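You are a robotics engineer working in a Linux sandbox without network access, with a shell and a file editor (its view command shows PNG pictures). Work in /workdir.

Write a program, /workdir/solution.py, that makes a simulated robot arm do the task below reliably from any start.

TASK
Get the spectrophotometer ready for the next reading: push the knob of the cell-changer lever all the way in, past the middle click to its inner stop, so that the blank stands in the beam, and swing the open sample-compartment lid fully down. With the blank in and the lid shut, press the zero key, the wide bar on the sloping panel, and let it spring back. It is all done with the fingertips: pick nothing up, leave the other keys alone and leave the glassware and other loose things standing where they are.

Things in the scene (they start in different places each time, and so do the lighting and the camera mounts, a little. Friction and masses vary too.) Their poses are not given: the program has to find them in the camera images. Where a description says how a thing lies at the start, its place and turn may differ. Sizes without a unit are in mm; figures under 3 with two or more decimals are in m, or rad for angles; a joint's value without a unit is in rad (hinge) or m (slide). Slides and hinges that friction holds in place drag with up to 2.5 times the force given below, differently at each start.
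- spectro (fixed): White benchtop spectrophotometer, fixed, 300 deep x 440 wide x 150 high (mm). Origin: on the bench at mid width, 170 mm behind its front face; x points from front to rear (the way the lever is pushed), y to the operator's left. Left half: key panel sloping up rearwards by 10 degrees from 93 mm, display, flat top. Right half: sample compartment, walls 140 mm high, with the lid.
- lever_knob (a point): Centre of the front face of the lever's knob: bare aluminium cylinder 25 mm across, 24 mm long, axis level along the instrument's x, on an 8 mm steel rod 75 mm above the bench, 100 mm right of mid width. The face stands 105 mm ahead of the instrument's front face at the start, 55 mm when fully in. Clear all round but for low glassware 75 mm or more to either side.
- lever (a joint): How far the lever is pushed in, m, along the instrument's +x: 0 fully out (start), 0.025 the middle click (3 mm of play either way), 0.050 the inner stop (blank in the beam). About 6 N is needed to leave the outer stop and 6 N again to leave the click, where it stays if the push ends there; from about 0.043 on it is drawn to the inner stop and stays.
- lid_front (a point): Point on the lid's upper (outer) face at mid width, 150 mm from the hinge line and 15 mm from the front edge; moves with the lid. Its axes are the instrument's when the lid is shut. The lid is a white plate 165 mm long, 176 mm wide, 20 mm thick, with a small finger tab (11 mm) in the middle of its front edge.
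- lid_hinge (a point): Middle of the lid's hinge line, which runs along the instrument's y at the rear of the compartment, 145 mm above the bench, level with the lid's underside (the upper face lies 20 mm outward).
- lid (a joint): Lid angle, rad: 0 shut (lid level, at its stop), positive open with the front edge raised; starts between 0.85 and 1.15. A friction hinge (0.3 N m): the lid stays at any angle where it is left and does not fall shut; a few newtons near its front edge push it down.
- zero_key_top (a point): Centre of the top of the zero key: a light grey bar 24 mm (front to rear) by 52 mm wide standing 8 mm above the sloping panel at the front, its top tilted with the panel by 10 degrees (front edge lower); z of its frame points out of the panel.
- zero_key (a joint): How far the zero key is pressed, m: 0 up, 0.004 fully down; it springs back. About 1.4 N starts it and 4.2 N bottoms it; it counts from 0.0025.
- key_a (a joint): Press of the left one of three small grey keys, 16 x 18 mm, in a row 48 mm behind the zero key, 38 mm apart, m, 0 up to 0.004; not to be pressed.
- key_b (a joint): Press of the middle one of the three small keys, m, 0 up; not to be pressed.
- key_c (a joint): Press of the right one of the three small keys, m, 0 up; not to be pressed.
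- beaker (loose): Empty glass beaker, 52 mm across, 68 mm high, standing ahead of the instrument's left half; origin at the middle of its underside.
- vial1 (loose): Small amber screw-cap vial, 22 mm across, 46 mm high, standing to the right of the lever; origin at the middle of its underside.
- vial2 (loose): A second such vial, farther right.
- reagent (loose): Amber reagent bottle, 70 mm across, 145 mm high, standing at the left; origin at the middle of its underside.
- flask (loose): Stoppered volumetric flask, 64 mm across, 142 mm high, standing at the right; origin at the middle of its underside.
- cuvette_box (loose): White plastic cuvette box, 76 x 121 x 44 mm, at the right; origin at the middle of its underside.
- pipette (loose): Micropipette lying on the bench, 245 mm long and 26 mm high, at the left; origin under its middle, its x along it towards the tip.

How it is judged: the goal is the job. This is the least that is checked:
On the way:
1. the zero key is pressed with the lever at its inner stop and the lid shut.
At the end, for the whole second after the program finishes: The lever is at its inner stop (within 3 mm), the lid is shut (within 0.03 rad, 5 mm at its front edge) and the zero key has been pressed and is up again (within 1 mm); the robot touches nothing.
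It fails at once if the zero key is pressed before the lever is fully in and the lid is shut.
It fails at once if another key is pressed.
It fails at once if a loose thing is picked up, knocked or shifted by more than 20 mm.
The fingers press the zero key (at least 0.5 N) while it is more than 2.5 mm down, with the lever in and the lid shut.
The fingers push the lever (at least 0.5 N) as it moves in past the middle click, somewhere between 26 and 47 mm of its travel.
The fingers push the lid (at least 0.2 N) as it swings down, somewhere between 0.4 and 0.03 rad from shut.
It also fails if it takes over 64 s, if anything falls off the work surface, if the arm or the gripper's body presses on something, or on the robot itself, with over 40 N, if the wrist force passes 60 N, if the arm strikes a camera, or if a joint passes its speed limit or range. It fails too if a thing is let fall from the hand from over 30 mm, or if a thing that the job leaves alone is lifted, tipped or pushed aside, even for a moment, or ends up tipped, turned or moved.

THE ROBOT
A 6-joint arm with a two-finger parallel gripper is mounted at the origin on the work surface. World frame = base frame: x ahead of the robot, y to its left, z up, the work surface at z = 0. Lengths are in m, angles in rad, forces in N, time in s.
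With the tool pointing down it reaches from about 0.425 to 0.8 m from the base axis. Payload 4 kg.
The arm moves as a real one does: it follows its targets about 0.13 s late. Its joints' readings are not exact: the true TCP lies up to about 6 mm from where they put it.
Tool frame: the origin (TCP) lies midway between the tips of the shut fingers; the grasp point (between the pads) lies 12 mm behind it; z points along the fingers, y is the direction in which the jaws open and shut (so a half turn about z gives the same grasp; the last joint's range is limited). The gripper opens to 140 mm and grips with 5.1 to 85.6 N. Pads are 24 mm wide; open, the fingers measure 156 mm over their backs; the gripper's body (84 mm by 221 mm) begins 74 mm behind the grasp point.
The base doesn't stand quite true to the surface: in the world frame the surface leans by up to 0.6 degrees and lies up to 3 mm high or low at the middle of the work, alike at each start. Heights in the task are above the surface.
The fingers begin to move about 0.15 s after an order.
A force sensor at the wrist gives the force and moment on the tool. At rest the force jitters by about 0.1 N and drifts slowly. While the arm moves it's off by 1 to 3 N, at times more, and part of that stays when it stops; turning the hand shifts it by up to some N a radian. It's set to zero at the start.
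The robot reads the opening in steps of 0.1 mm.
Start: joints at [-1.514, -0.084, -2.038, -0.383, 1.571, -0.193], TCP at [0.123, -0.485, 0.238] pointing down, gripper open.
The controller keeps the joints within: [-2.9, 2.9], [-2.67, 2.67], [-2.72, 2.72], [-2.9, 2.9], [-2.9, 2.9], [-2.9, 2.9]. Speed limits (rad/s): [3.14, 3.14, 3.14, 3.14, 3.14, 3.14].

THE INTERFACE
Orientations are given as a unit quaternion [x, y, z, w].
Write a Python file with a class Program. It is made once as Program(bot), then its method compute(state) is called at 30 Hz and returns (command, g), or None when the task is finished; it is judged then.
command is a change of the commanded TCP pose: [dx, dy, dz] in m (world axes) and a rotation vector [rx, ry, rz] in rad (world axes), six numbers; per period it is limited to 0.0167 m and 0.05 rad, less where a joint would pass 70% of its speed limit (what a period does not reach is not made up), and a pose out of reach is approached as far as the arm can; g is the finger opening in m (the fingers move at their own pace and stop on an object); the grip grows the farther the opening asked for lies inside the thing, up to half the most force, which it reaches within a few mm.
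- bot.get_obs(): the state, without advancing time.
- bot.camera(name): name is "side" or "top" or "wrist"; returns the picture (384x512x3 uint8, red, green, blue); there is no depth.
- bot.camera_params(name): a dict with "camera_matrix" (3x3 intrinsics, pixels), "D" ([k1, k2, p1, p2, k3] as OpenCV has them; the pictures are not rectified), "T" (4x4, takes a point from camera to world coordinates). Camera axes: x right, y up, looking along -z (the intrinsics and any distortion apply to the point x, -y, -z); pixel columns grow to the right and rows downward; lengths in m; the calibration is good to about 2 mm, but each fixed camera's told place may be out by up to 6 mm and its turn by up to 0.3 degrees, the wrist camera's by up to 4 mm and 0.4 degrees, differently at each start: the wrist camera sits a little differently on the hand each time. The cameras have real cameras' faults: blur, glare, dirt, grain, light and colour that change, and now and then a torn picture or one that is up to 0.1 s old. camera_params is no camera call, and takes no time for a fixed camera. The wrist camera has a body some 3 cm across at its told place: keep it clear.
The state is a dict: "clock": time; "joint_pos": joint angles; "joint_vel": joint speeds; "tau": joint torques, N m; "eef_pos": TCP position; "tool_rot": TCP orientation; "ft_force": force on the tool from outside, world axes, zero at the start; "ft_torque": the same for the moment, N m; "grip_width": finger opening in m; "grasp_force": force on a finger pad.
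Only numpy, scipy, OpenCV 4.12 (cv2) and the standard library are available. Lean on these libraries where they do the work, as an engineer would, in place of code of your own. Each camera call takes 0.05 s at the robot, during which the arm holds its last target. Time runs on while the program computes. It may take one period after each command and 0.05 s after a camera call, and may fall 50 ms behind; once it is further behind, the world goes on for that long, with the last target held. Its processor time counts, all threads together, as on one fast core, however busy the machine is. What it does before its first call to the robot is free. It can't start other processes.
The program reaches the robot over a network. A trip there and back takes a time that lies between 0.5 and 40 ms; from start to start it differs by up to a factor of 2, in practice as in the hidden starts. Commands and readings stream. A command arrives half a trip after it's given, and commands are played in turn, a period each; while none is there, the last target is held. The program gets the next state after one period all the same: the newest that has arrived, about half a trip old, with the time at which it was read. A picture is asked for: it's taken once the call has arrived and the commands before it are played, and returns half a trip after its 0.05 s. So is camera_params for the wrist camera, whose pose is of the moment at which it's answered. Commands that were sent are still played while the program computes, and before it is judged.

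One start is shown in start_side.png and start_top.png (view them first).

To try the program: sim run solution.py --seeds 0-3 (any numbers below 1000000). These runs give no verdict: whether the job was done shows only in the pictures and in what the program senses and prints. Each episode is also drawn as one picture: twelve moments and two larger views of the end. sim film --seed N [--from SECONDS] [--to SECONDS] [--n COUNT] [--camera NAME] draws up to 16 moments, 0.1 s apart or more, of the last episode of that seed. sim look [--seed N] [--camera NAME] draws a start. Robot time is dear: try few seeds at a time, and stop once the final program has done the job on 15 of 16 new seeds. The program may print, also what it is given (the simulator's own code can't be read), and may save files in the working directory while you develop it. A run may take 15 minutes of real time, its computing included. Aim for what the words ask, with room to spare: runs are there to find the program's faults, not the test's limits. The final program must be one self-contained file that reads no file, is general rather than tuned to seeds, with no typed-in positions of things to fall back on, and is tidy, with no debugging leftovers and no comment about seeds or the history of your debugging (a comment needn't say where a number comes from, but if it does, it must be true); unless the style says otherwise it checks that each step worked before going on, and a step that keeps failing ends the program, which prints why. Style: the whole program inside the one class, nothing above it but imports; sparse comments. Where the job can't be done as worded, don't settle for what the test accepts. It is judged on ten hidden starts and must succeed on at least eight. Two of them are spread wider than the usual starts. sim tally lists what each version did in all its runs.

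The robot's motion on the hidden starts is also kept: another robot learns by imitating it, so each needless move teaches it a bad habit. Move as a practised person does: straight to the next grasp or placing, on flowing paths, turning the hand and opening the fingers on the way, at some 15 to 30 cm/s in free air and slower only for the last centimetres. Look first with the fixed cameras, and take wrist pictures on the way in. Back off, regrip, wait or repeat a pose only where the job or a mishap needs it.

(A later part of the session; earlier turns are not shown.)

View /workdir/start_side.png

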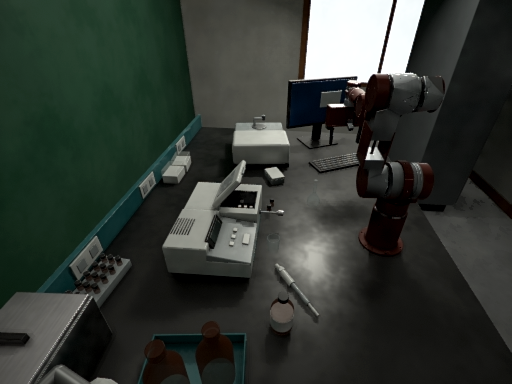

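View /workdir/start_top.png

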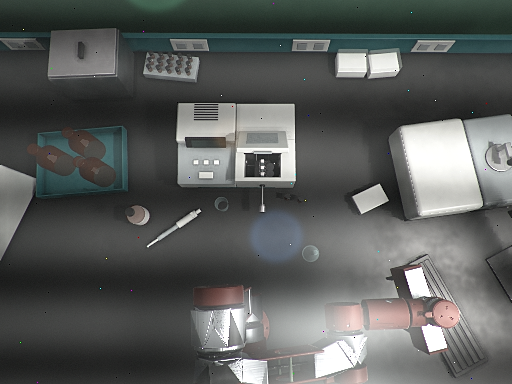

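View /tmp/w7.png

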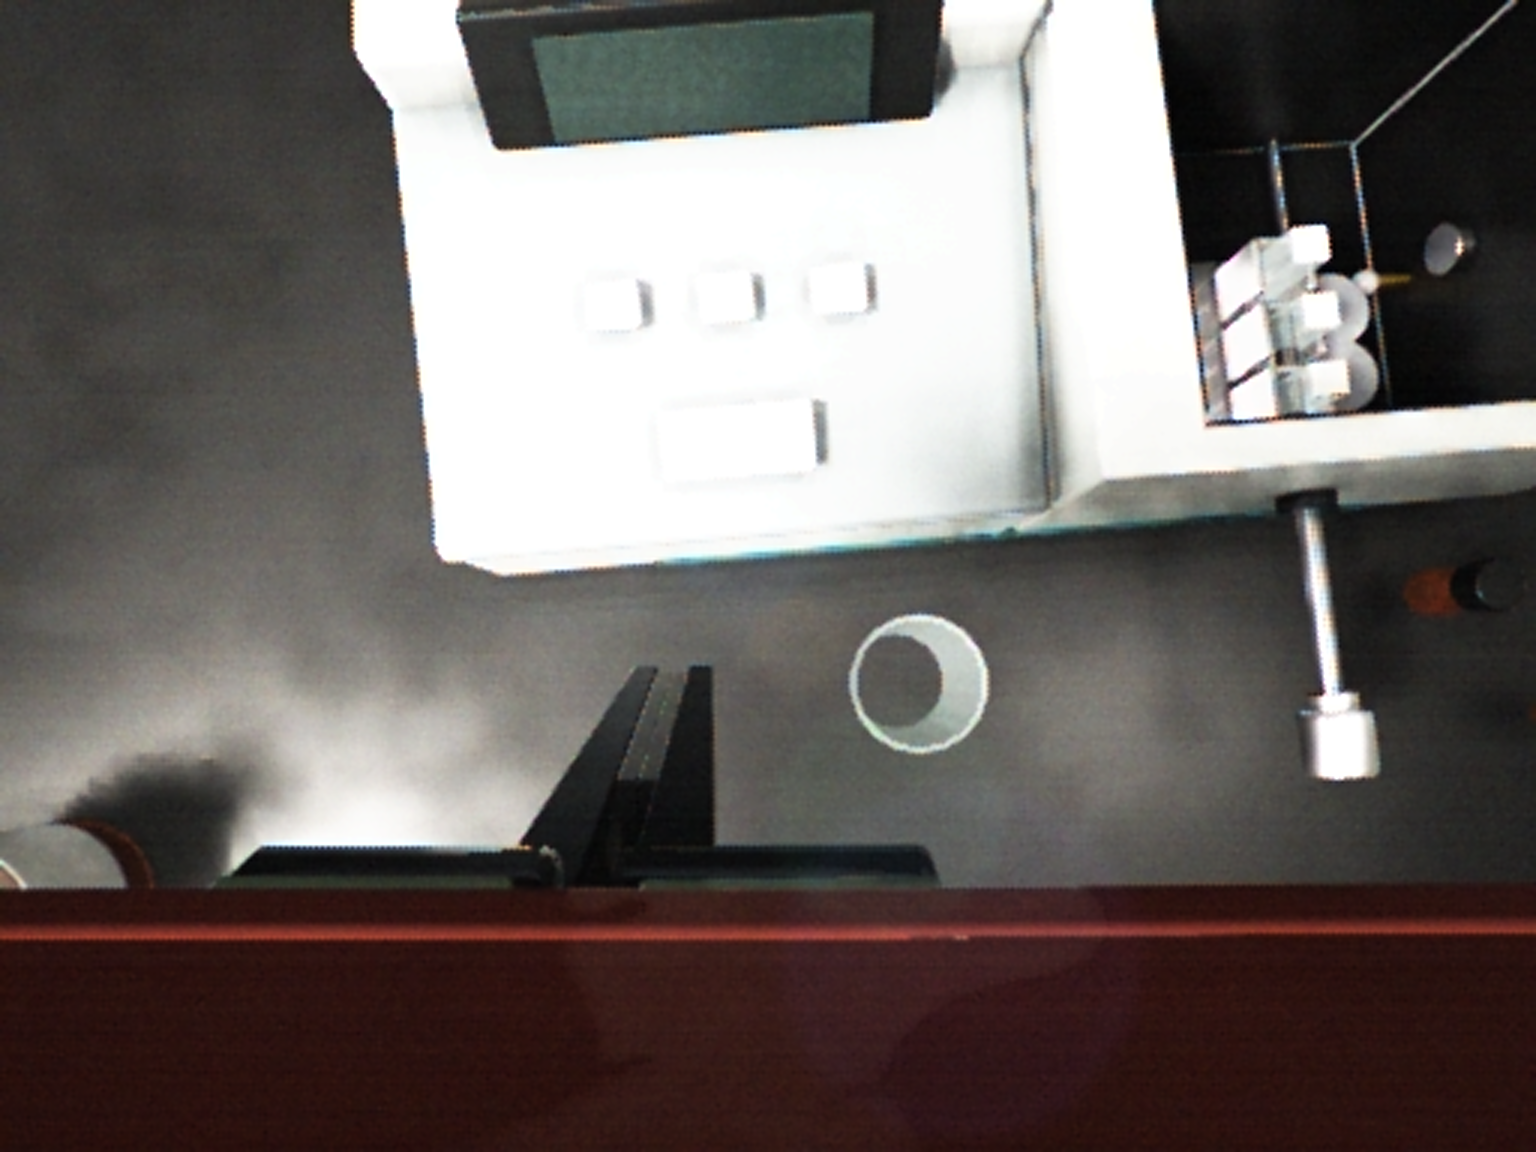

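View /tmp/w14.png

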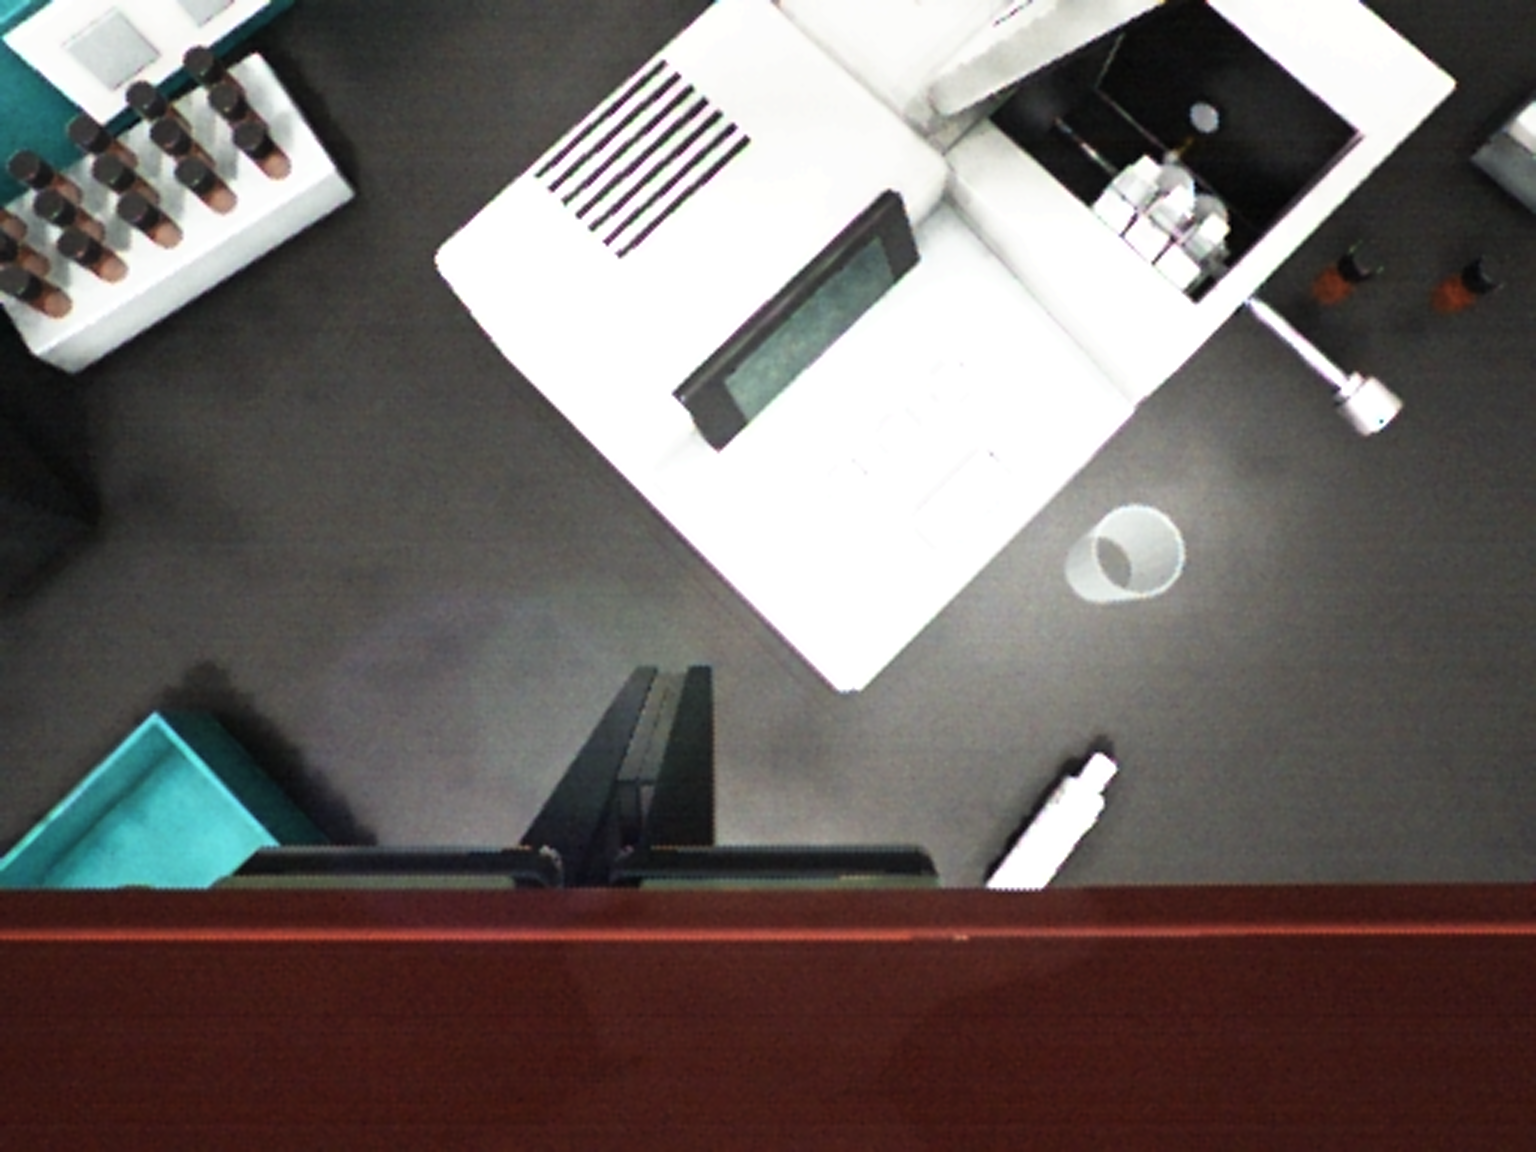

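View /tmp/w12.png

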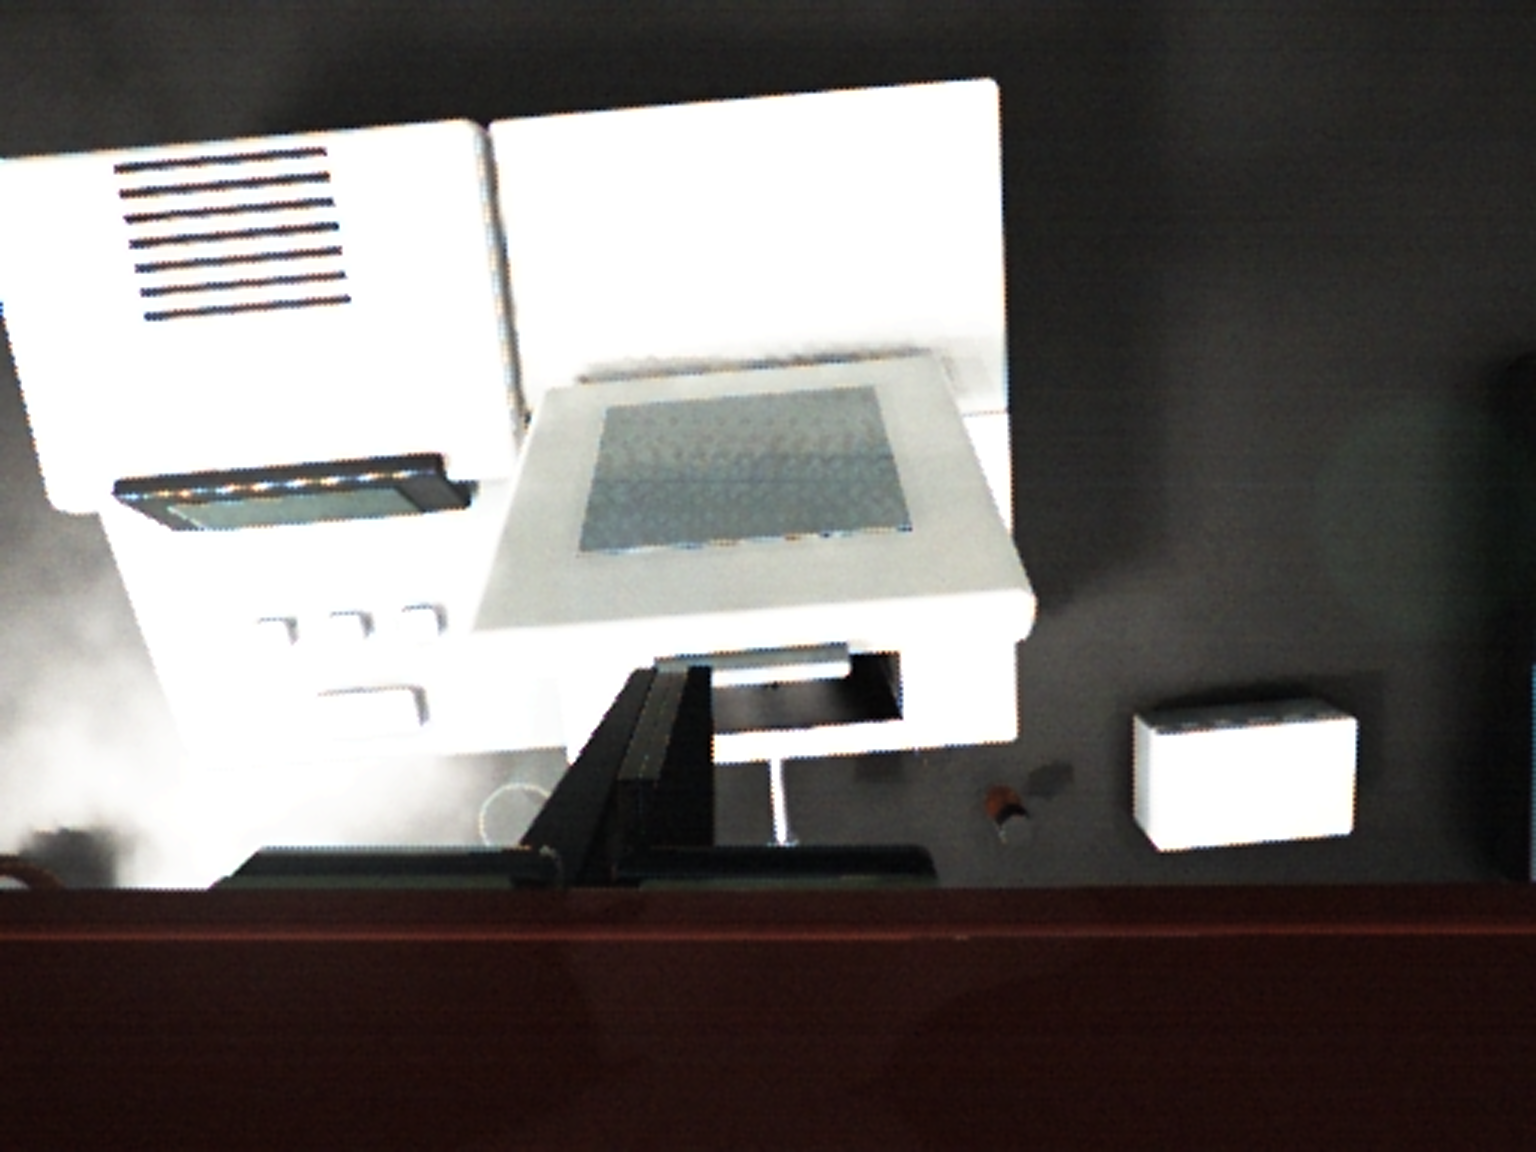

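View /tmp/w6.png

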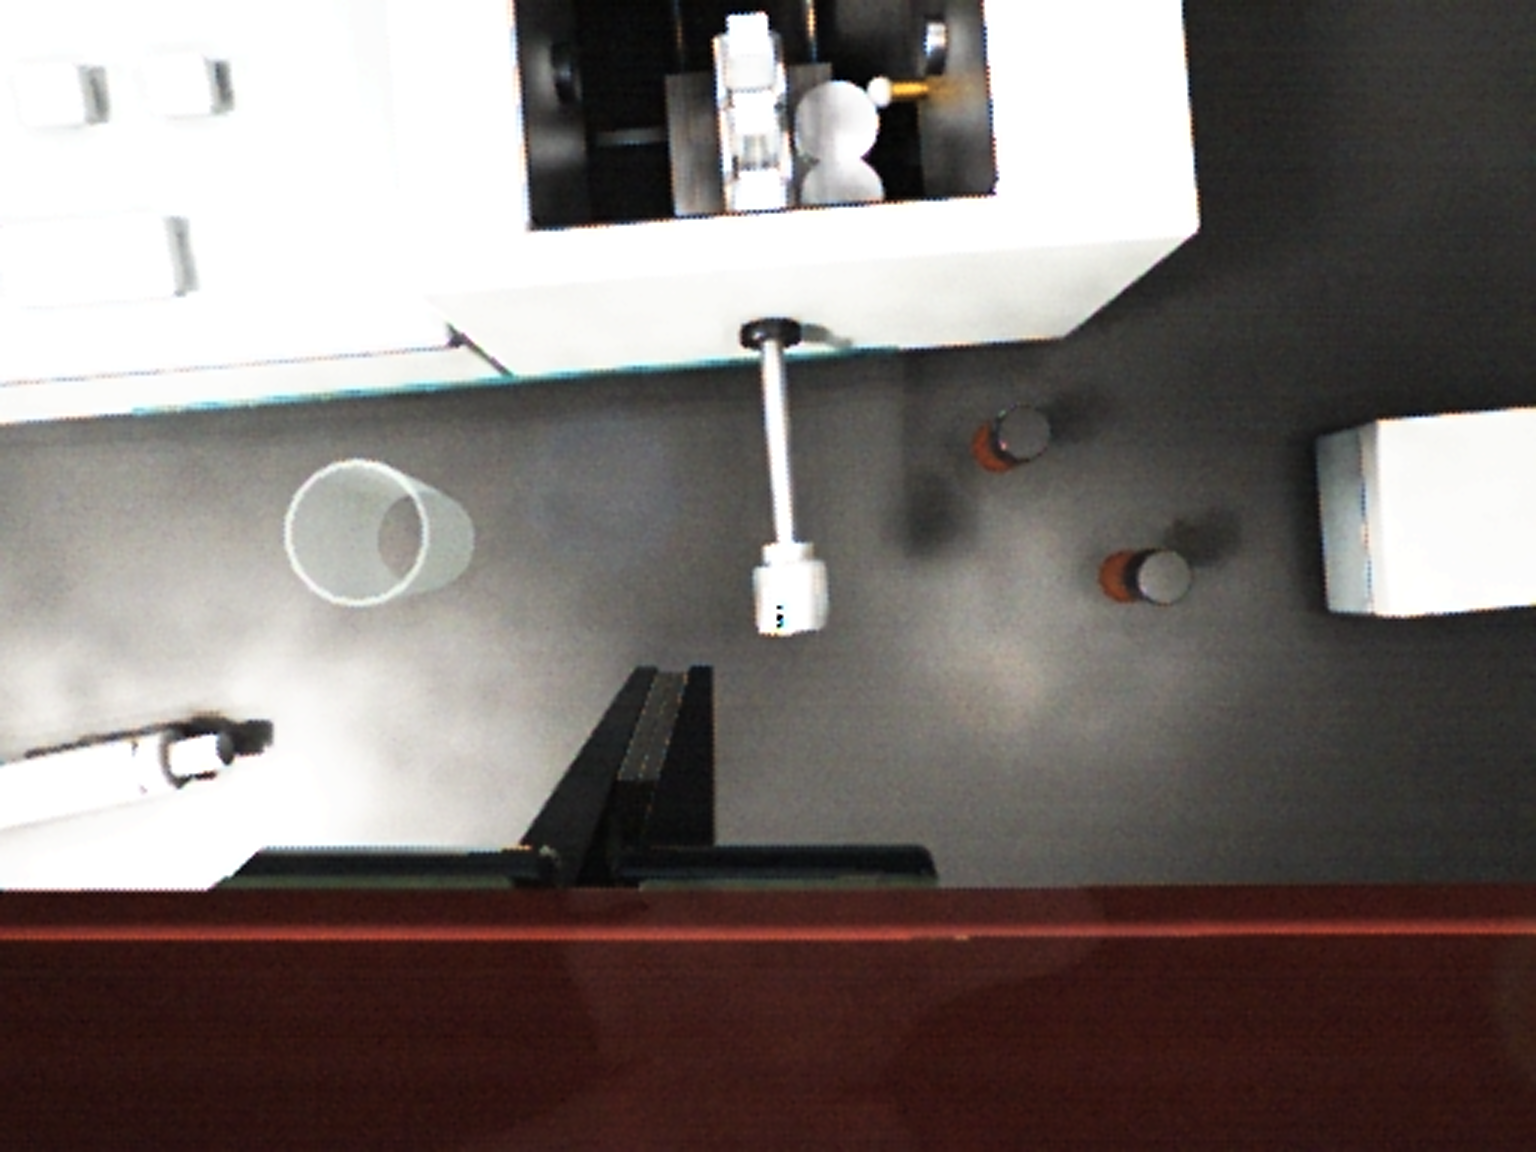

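```bash
cd /workdir; cat > tri.py <<'E'
import pickle,numpy as np,cv2
from scipy.spatial.transform import Rotation as R
from scipy.optimize import least_squares
np.set_printoptions(precision=1,suppress=True,linewidth=150)
log,pics=pickle.load(open('data/survey.pk','rb'))
n=None
obs={
'openFL':([-155,-35,140],{8:(1255,632),11:(1116,661),7:(1207,426),14:(1196,303),6:(529,231)}),
'openFR':([-155,-165,140],{11:(1383,637),14:(1363,137),12:(902,718),6:(997,194)}),
'openRL':([-15,-35,140],{8:(1267,114),14:(989,119)}),
'rFR':([-170,-220,140],{11:(1496,659),14:(1457,84),12:(1017,740),6:(1199,231)}),
'rFL':([-170,0,140],{8:(1143,686),11:(1045,696),7:(1103,480)}),
'panFL':([-170,220,93],{8:(474,699),11:(608,700),7:(437,560)}),
'panFR':([-170,0,93],{8:(1082,652),11:(1012,672),7:(1046,508)}),
'panRL':([-30,220,118],{8:(369,236),11:(565,423),7:(391,110),12:(98,513)}),
'dispBL':([-50,180,115],{8:(497,289),11:(640,447),7:(496,150),14:(719,451),12:(175,531)}),
'dispBR':([-50,40,115],{8:(991,247),11:(950,423),7:(932,117),14:(921,260),12:(468,506)}),
'dispTL':([-30,180,160],{8:(440,157),11:(623,386),14:(672,394),12:(113,481)}),
'dispTR':([-30,40,160],{8:(1018,106),11:(962,358),14:(893,188),12:(442,453)}),
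'ventRL':([120,150,150],{11:(661,64),14:(537,177),12:(115,169)}),
'ventRR':([120,70,150],{11:(876,45),14:(664,62),12:(326,151)}),
'ventFL':([50,150,150],{11:(674,216),14:(618,255),12:(145,317)}),
'ventFR':([50,70,150],{11:(885,199),14:(749,139),12:(350,298)}),
'keyRL':([-130,136,110],{8:(688,570),11:(757,619),7:(660,408)}),
'keyRR':([-130,84,110],{8:(846,558),11:(860,613),7:(812,400),12:(415,690)}),
'keyFR':([-150,84,106],{8:(849,628),11:(860,657),7:(815,469),12:(420,727)}),
'keyb':([-92,110,116],{8:(756,457),11:(802,551),7:(724,296)}),
'knob':([-275,-100,75],{11:(1190,820),7:(1345,770),14:(1386,419),6:(793,628),8:(1333,872)}),
'lidUL':([-40,-12,300],{11:(1240,499),12:(470,632)}),
'labFL':([-40,-40,270],{11:(1287,431),12:(580,552)}),
'labRL':([0,-40,190],{11:(1176,308),12:(607,407)}),
'labRR':([0,-160,190],{11:(1450,286),12:(875,386)}),
'lRL':([130,220,150],{11:(506,60),14:(432,256)}),
}
names=list(obs)
def proj(P,i,he):
    c=pics[i][2];T=c['T'];q=(P-T[:3,3])@T[:3,:3]
    q=R.from_rotvec(he[3:]).apply(q)+he[:3]
    return cv2.projectPoints((q*[1,-1,-1]).reshape(-1,3),np.zeros(3),np.zeros(3),c['camera_matrix'],c['D'])[0].reshape(-1,2)
def res(x):
    r=[];X=x[12:].reshape(-1,3)*1000;Rw=R.from_rotvec(x[3:6])
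    for k,nm in enumerate(names):
        P=Rw.apply(X[k]/1000)+x[:3]
        for i,uv in obs[nm][1].items(): r+=list(proj(P,i,x[6:12])[0]-((np.array(uv)+.5)/3-.5))
    g=dict(zip(names,X))
    r+=[g['rFR'][0]+170,g['rFL'][0]+170,g['rFR'][1]+220,g['knob'][1]+100,g['knob'][0]+275,g['knob'][2]-75]+[g[k][2]-140 for k in('rFR','rFL','openFL','openFR','openRL')]+[g[k][2]-150.5 for k in('ventRL','ventRR','ventFL')]
    return np.r_[r,x[6:9]/.003,x[9:12]/.005]
x0=np.r_[.7,0,0,0,0,.05,np.zeros(6),np.array([obs[k][0] for k in names]).ravel()/1000]
o=least_squares(res,x0,loss='soft_l1');print(o.x[:12]*1000,np.std(o.fun))
for k,p in zip(names,o.x[12:].reshape(-1,3)*1000):print(k,p)
s=pics[8];T=s[2]['T'];r=R.from_quat(s[3]['tool_rot']);print(r.inv().apply(T[:3,3]-s[3]['eef_pos'])*1000)
for P in([.012,.008,0],[.012,-.008,0],[.012,0,0]): print(proj(r.apply(P)+s[3]['eef_pos'],8,o.x[6:12])*3+1,proj(r.apply(P)+s[3]['eef_pos'],8,np.zeros(6))*3+1)
E
python3 tri.py
```

```text
[702.2  -6.1  -9.8  12.1  20.3  81.1  -0.   -1.5   3.7  -3.8   3.9   0.9] 0.47611105390531694
openFL [-156.   -34.9  139.3]
openFR [-155.6 -164.   139.6]
openRL [-12.9 -35.  140. ]
rFR [-170.5 -219.6  140.1]
rFL [-170.1   -0.6  139.7]
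panFL [-171.2  216.6   89.6]
panFR [-171.1    3.7   96.2]
panRL [-22.5 215.2 120.3]
dispBL [-37.6 181.6 116.8]
dispBR [-38.1  35.1 118.8]
dispTL [ -9.  182.4 150.7]
dispTR [ -9.   34.4 151.2]
ventRL [119.  152.8 150.6]
ventRR [119.3  64.3 150.5]
ventFL [ 59.4 153.3 150.7]
ventFR [ 59.4  64.2 149.9]
keyRL [-128.6  133.9  107.6]
keyRR [-129.7   82.5  106.4]
keyFR [-152.9   83.4  104.8]
keyb [-94.1 109.1 114.5]
knob [-274.4 -100.4   76.4]
lidUL [-58.4 -15.5 294.8]
labFL [-41.8 -45.6 264.8]
labRL [  3.8 -46.1 180.1]
labRR [   3.4 -155.5  182.8]
lRL [127.2 216.6 145.6]
[  68.6   20.8 -182.1]
[[709.4 661.4]] [[714.4 648.8]]
[[628.9 661.5]] [[635.5 648.8]]
[[669.1 661.4]] [[674.9 648.8]]
```

```bash
cd /workdir; cat > vis.py <<'E'
import cv2
import numpy as np
from scipy.optimize import least_squares
from scipy.spatial.transform import Rotation


class Program:
    HINGE = np.array([0.0, -0.1, 0.145])
    KNOB = np.array([-0.275, -0.1, 0.075])

    @staticmethod
    def turn(x=0.0, y=0.0, z=0.0):
        return cv2.Rodrigues(np.array([x, y, z], float))[0]

    def boxes(self, lid, lever, eye):
        """The instrument as boxes in its own frame: (pivot, axes, low corner, high corner, is bright)."""
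        none, level = np.zeros(3), np.eye(3)
        knob = self.KNOB + [lever, 0, 0]
        facing = self.turn(x=np.arctan2(knob[1] - eye[1], eye[2] - knob[2]))
        return [
            (self.HINGE, self.turn(y=lid), (-165, -88, 0), (0, 88, 20), 1),
            (none, level, (-170, -220, 8), (129, 0, 140), 1),
            (none, level, (-23, 0, 8), (128, 218, 149), 1),
            (none, level, (-170, 0, 8), (-23, 218, 88), 1),
            ((-0.17, 0, 0.093), self.turn(y=-0.1745), (0, 0, -26), (150, 217, 0), 1),
            (none, level, (-156, -165, 140), (-13, -35, 140.2), 0),
            ((-0.038, 0, 0.117), self.turn(y=0.45), (0, 35, 0), (10, 182, 43), 0),
            (knob, facing, (0, -12.5, -1), (24, 12.5, 1), 1),
        ]

    def outline(self, lid, lever, eye, spacing):
        """Points on the bright/dark borders seen from eye, their tangents, bright sides, and which are on the lid."""
        boxes = self.boxes(lid, lever, eye)
        points, tangents, owner = [], [], []
        for i, (pivot, axes, low, high, _) in enumerate(boxes):
            low, high = np.array(low) / 1e3, np.array(high) / 1e3
            for k in range(3):
                n = int((high[k] - low[k]) / spacing)
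                p = np.empty((4, n, 3))
                p[..., k] = low[k] + (np.arange(n) + 0.5) / max(n, 1) * (high[k] - low[k])
                p[..., k - 1] = np.array([low, low, high, high])[:, k - 1, None]
                p[..., k - 2] = np.array([low, high, low, high])[:, k - 2, None]
                points.append(p.reshape(-1, 3) @ axes.T + pivot)
                tangents.append(np.tile(axes[:, k], (4 * n, 1)))
                owner.append(np.full(4 * n, i))
        points, tangents, owner = map(np.concatenate, (points, tangents, owner))
        side = np.cross(tangents, points - eye)
        side /= np.linalg.norm(side, axis=1, keepdims=True) + 1e-12
        rays = np.r_[points + 1e-4 * side, points - 1e-4 * side] - eye
        depth, tone = np.full(len(rays), np.inf), np.zeros(len(rays))
        for pivot, axes, low, high, bright in boxes:
            start, inverse = (eye - pivot) @ axes, 1 / (axes.T @ rays.T + 1e-12)
            a, b = ((np.array(c) / 1e3 - start)[:, None] * inverse for c in (low, high))
            near, far = np.minimum(a, b).max(0), np.maximum(a, b).min(0)
            hit = (near < far) & (near < depth)
            depth[hit], tone[hit] = near[hit], bright
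        step = np.subtract(*tone.reshape(2, -1))
        keep = (step != 0) & (depth.reshape(2, -1).min(0) > 0.995)
        return points[keep], tangents[keep], (side * step[:, None])[keep], owner[keep] == 0

    @staticmethod
    def project(view, world):
        q = (world - view["T"][:3, 3]) @ view["T"][:3, :3] * [1, -1, -1]
        return cv2.projectPoints(q, np.zeros(3), np.zeros(3), view["camera_matrix"], view["D"])[0][:, 0]

    def search(self, views):
        """Rough pose: correlate the outline with the pictures' gradients, laid on the plane of the instrument's top."""
        cell, level, half = 0.006, 0.14, 56
        xs, ys = np.arange(0.15, 1.25, cell), np.arange(-0.65, 0.65, cell)
        grid = np.stack(np.meshgrid(xs, ys, [level], indexing="ij"), -1).reshape(-1, 3)
        middle = np.array([xs.mean(), ys.mean(), 0])
        fields = []
        for view in views:
            K, T = view["camera_matrix"], view["T"]
            lay = np.array([[0, cell, xs[0]], [cell, 0, ys[0]], [0, 0, level]]) - np.outer(T[:3, 3], [0, 0, 1])
            H = K @ np.diag([1, -1, -1]) @ T[:3, :3].T @ lay
            flat = cv2.warpPerspective(cv2.undistort(view["grey"], K, view["D"]), H, (len(ys), len(xs)),
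                                       flags=cv2.INTER_LINEAR | cv2.WARP_INVERSE_MAP, borderMode=cv2.BORDER_REPLICATE)
            g = np.dstack(np.gradient(cv2.GaussianBlur(flat, (0, 0), 1.2)))
            size = np.linalg.norm(g, axis=2, keepdims=True)
            fields.append(g / (size + 2 * size.mean()))
        field = np.dstack(fields)
        found = []
        for yaw in np.arange(-0.8, 0.81, 0.05):
            axes = self.turn(z=yaw)
            template = np.zeros((2 * half + 1, 2 * half + 1, 2 * len(views)), np.float32)
            for i, view in enumerate(views):
                eye = view["T"][:3, 3]
                points, tangents, bright, on_lid = self.outline(1.0, 0, (eye - middle) @ axes, 0.012)
                a, b, c = (p[~on_lid] @ axes.T + middle - eye
                           for p in (points, points + 1e-3 * tangents, points + 1e-3 * bright))
                a, b, c = ((eye + p * (level - eye[2]) / p[:, 2:] - middle)[:, :2] for p in (a, b, c))
                normal = self.normals(a, b, c)
                at = np.clip(np.rint(a / cell).astype(int) + half, 0, 2 * half)
                template[at[:, 0], at[:, 1], 2 * i:2 * i + 2] = normal / len(a)
            _, score, _, (col, row) = cv2.minMaxLoc(cv2.matchTemplate(field, template, cv2.TM_CCORR))
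            found.append((score, xs[row + half], ys[col + half], yaw))
        self.found = found
        _, x, y, yaw = max(found)
        return np.array([x, y, 0, 0, 0, yaw, 1.0])

    @staticmethod
    def normals(at, along, bright):
        n = (along - at)[:, ::-1] * [1, -1]
        n /= np.linalg.norm(n, axis=1, keepdims=True) + 1e-12
        return n * np.sign((n * (bright - at)).sum(1, keepdims=True))

    def place(self, pose, points):
        return points @ (self.turn(z=pose[5]) @ self.turn(pose[3], pose[4])).T + pose[:3]

    def match(self, view, pose, error, reach, lever=0.0):
        """Look for the outline in a picture, within reach pixels of where the pose puts it."""
        eye = (view["T"][:3, 3] - pose[:3]) @ self.turn(z=pose[5])
        points, tangents, bright, on_lid = self.outline(pose[6], lever, eye, 0.008)
        at, along, lit = (self.sight(view, pose, error, p) for p in (points, points + 1e-3 * tangents, points + 1e-3 * bright))
        normal = self.normals(at, along, lit)
        offsets = np.arange(-reach - 0.5, reach + 0.6, 0.5)
        where = at[:, None] + offsets[:, None] * normal[:, None]
        sideways = normal[:, None, ::-1] * [1, -1]
        profile = sum(cv2.remap(view["grey"], (where + k * sideways).astype(np.float32), None, cv2.INTER_LINEAR,
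                                borderMode=cv2.BORDER_REPLICATE) for k in (-1, 0, 1)) / 3
        slope, offsets = profile[:, 2:] - profile[:, :-2], offsets[1:-1]
        best = np.argmax(slope * np.exp(-0.5 * (offsets / reach) ** 2), 1)
        k, rows = np.clip(best, 1, len(offsets) - 2), np.arange(len(at))
        before, peak, after = slope[rows, k - 1], slope[rows, k], slope[rows, k + 1]
        shift = offsets[k] + np.clip(0.25 * (after - before) / np.maximum(2 * peak - before - after, 1e-6), -0.5, 0.5)
        seen = ((at > 4) & (at < (507, 379))).all(1)
        if view["name"] == "wrist":
            seen &= (at[:, 1] < 275) & ~((at[:, 1] > 212) & (abs(at[:, 0] - 207) < 42))
        floor = max(0.2 * np.percentile(peak[seen], 75), 2.0) if seen.any() else np.inf
        good = seen & (best == k) & (peak > floor)
        return dict(points=points[good], on_lid=on_lid[good], normal=normal[good], lid=pose[6],
                    pixel=(at + shift[:, None] * normal)[good], weight=np.sqrt(np.minimum(peak[good] / (3 * floor), 1)),
                    shift=shift[good], expected=seen.sum(), lid_expected=(seen & on_lid).sum())

    def sight(self, view, pose, error, points):
        """Pixels of instrument points; error is the camera's shift, its turn and the picture's age."""
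        T = view["T"]
        q = (self.place(pose, points) - T[:3, 3] - error[:3] + error[6] * view["velocity"])
        q = q @ (T[:3, :3] @ self.turn(*error[3:6]))
        x, y = -q[:, 0] / q[:, 2], q[:, 1] / q[:, 2]
        (k1, k2, p1, p2, k3), r2, K = view["D"], x * x + y * y, view["camera_matrix"]
        radial = 1 + r2 * (k1 + r2 * (k2 + r2 * k3)) + 2 * (p1 * y + p2 * x)
        return np.c_[x * radial + p2 * r2, y * radial + p1 * r2] * K.diagonal()[:2] + K[:2, 2]

    def fit(self, views, prior, spread, reaches):
        """Fit pose (x, y, z, roll, pitch, yaw, lid angle) and the cameras' errors to the edges; yields between rounds."""
        scale = np.r_[spread, np.concatenate([v["spread"] for v in views])]
        u = np.zeros(len(scale))

        def unpack(u):
            x = u * scale
            return prior + x[:7], x[7:].reshape(len(views), -1)

        def misfit(u):
            pose, errors = unpack(u)
            out = []
            for view, error, m in zip(views, errors, matches):
                points = m["points"].copy()
                points[m["on_lid"]] = (points[m["on_lid"]] - self.HINGE) @ self.turn(y=m["lid"] - pose[6]) + self.HINGE
                d = ((self.sight(view, pose, error, points) - m["pixel"]) * m["normal"]).sum(1) - error[7]
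                out.append(m["weight"] * np.sign(d) * soft * np.sqrt(np.log1p((d / soft) ** 2)) / view["sigma"])
            return np.concatenate(out + [u])

        for reach in reaches:
            pose, errors = unpack(u)
            matches = [self.match(v, pose, e, reach) for v, e in zip(views, errors)]
            soft = reach / 4
            yield
            u = least_squares(misfit, u, method="lm", max_nfev=4, x_scale=1.0, diff_step=None).x
            yield
        pose, errors = unpack(u)
        matches = [self.match(v, pose, e, 3) for v, e in zip(views, errors)]
        self.dbg = matches, errors
        return pose, [np.sum(abs(m["shift"] + e[7]) < 1) / max(m["expected"], 1) for m, e in zip(matches, errors)]
E
cat > tv.py <<'E'
import pickle,glob,time,sys,cv2,numpy as np
cv2.setNumThreads(1)
from vis import Program
np.set_printoptions(precision=3,suppress=True,linewidth=170)
def done(g):
    try:
        while 1: next(g)
    except StopIteration as e: return e.value
def mk(n,im,p):
    return dict(p,name=n,rgb=im,grey=cv2.GaussianBlur(cv2.cvtColor(im,cv2.COLOR_RGB2GRAY).astype('f4'),(0,0),.7),velocity=np.zeros(3),sigma=1.5,spread=[.003]*3+[.0025]*3+[.05,.5])
def draw(P,v,pose,e,m,z=3,w=170,h=150):
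    c=P.sight(v,pose,e,np.array([[-.05,0,.1]]))[0].astype(int);o=np.clip(c-[w//2,h//2],0,[512-w,384-h])
    im=cv2.resize(v['rgb'][o[1]:o[1]+h,o[0]:o[0]+w,::-1],None,fx=z,fy=z,interpolation=cv2.INTER_CUBIC)
    pts=P.outline(pose[6],0,(v['T'][:3,3]-pose[:3])@P.turn(z=pose[5]),.008)[0]
    for p in P.sight(v,pose,e,pts): cv2.circle(im,tuple(((p-o+.5)*z-.5).round().astype(int)),1,(0,0,255),-1)
    for p in m['pixel']: cv2.circle(im,tuple(((p-o+.5)*z-.5).round().astype(int)),1,(0,200,0),-1)
    return im
if __name__=='__main__':
  P=Program();ims=[]
  for f in sorted(glob.glob('data/p*')):
    d=pickle.load(open(f,'rb'))
    for k in (0,1):
        V=[mk(n,d[n][k],d[n+'_p']) for n in('top','side')]
        t=time.process_time();p0=P.search(V);t1=time.process_time()
        pose,q=done(P.fit(V,p0,[.05,.05,.003,.005,.005,.1,.15],(6,4,3,2)));t2=time.process_time()
        print(f[5:8],p0[[0,1,5]],'%.2f'%max(P.found)[0],pose,np.array(q),'%.2f %.2f'%(t1-t,t2-t1),P.dbg[1][:,7])
    ims+=[draw(P,v,pose,e,m) for v,e,m in zip(V,P.dbg[1],P.dbg[0])]
  for j in (0,1): cv2.imwrite('/tmp/f%d.png'%j,np.vstack([np.hstack(ims[i:i+4]) for i in range(12*j,12*j+12,4)]))
E
OMP_NUM_THREADS=1 python3 tv.py
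```

View /tmp/f1.png

```text
p00 [ 0.708 -0.008  0.05 ] 1.17 [ 0.709 -0.01  -0.002  0.004  0.004  0.077  1.096] [0.982 0.802] 0.27 0.11 [-0.174 -0.164]
p00 [ 0.708 -0.008  0.05 ] 1.17 [ 0.709 -0.01  -0.002  0.004  0.004  0.077  1.096] [0.985 0.802] 0.26 0.10 [-0.174 -0.162]
p01 [0.732 0.01  0.15 ] 1.21 [ 0.73   0.011 -0.002  0.003  0.002  0.141  0.945] [0.981 0.865] 0.26 0.10 [-0.198 -0.084]
p01 [0.732 0.01  0.15 ] 1.21 [ 0.73   0.011 -0.002  0.003  0.002  0.141  0.945] [0.981 0.865] 0.25 0.11 [-0.198 -0.083]
p02 [ 0.726  0.01  -0.05 ] 1.18 [ 0.727  0.004 -0.002  0.003  0.    -0.069  1.029] [0.944 0.828] 0.27 0.11 [-0.217 -0.445]
p02 [ 0.726  0.01  -0.05 ] 1.18 [ 0.727  0.004 -0.002  0.002  0.    -0.07   1.029] [0.941 0.821] 0.27 0.11 [-0.217 -0.449]
p03 [0.708 0.034 0.15 ] 1.14 [ 0.71   0.035 -0.004  0.003  0.003  0.131  1.031] [0.916 0.865] 0.27 0.11 [-0.252  0.024]
p03 [0.708 0.034 0.15 ] 1.14 [ 0.71   0.035 -0.004  0.003  0.003  0.131  1.031] [0.921 0.863] 0.27 0.11 [-0.245  0.031]
p04 [ 0.714  0.004 -0.05 ] 1.21 [ 0.714  0.002 -0.003  0.002  0.    -0.05   0.86 ] [0.975 0.791] 0.26 0.10 [-0.221  0.032]
p04 [ 0.714  0.004 -0.05 ] 1.22 [ 0.714  0.002 -0.003  0.002  0.    -0.05   0.861] [0.975 0.798] 0.24 0.10 [-0.222  0.031]
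p05 [ 0.648 -0.08   0.1  ] 1.16 [ 0.648 -0.086  0.     0.003  0.002  0.095  0.894] [0.915 0.807] 0.23 0.10 [-0.158 -0.04 ]
p05 [ 0.648 -0.08   0.1  ] 1.16 [ 0.648 -0.086  0.     0.003  0.002  0.095  0.893] [0.904 0.804] 0.23 0.10 [-0.158 -0.04 ]
p06 [ 0.732 -0.014 -0.05 ] 1.19 [ 0.733 -0.014 -0.002  0.002 -0.001 -0.046  1.15 ] [0.983 0.845] 0.25 0.10 [-0.161 -0.228]
p06 [ 0.732 -0.014 -0.05 ] 1.19 [ 0.733 -0.013 -0.002  0.001 -0.001 -0.046  1.149] [0.988 0.852] 0.25 0.11 [-0.153 -0.173]
p07 [0.708 0.022 0.   ] 1.02 [ 0.707  0.026 -0.002  0.003 -0.002  0.028  0.946] [0.868 0.76 ] 0.25 0.10 [-0.244 -0.15 ]
p07 [0.708 0.022 0.   ] 1.02 [ 0.707  0.026 -0.002  0.003 -0.002  0.028  0.947] [0.871 0.758] 0.24 0.10 [-0.238 -0.157]
p08 [ 0.726  0.004 -0.2  ] 1.19 [ 0.728 -0.001 -0.002  0.     0.001 -0.212  1.115] [0.963 0.854] 0.24 0.10 [-0.208 -0.363]
p08 [ 0.726  0.004 -0.2  ] 1.19 [ 0.728 -0.001 -0.002  0.     0.001 -0.212  1.115] [0.963 0.859] 0.24 0.10 [-0.211 -0.353]
p09 [0.69  0.028 0.2  ] 1.10 [ 0.688  0.031 -0.003  0.006  0.     0.221  1.068] [0.99  0.769] 0.25 0.10 [-0.035 -0.214]
p09 [0.69  0.028 0.2  ] 1.10 [ 0.688  0.031 -0.003  0.006  0.001  0.221  1.068] [0.992 0.774] 0.24 0.10 [-0.027 -0.212]
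p10 [ 0.72  -0.104 -0.3  ] 1.18 [ 0.726 -0.112 -0.004  0.     0.002 -0.305  1.002] [0.968 0.811] 0.25 0.11 [-0.206 -0.639]
p10 [ 0.72  -0.104 -0.3  ] 1.19 [ 0.726 -0.112 -0.004  0.     0.002 -0.305  1.002] [0.968 0.803] 0.27 0.11 [-0.206 -0.654]
p11 [ 0.678 -0.002  0.1  ] 1.09 [ 0.676 -0.002 -0.001  0.002  0.002  0.106  0.896] [0.984 0.791] 0.27 0.11 [-0.045  0.166]
p11 [ 0.678 -0.002  0.1  ] 1.08 [ 0.676 -0.002 -0.001  0.002  0.002  0.106  0.892] [0.938 0.772] 0.27 0.11 [-0.047  0.156]
```

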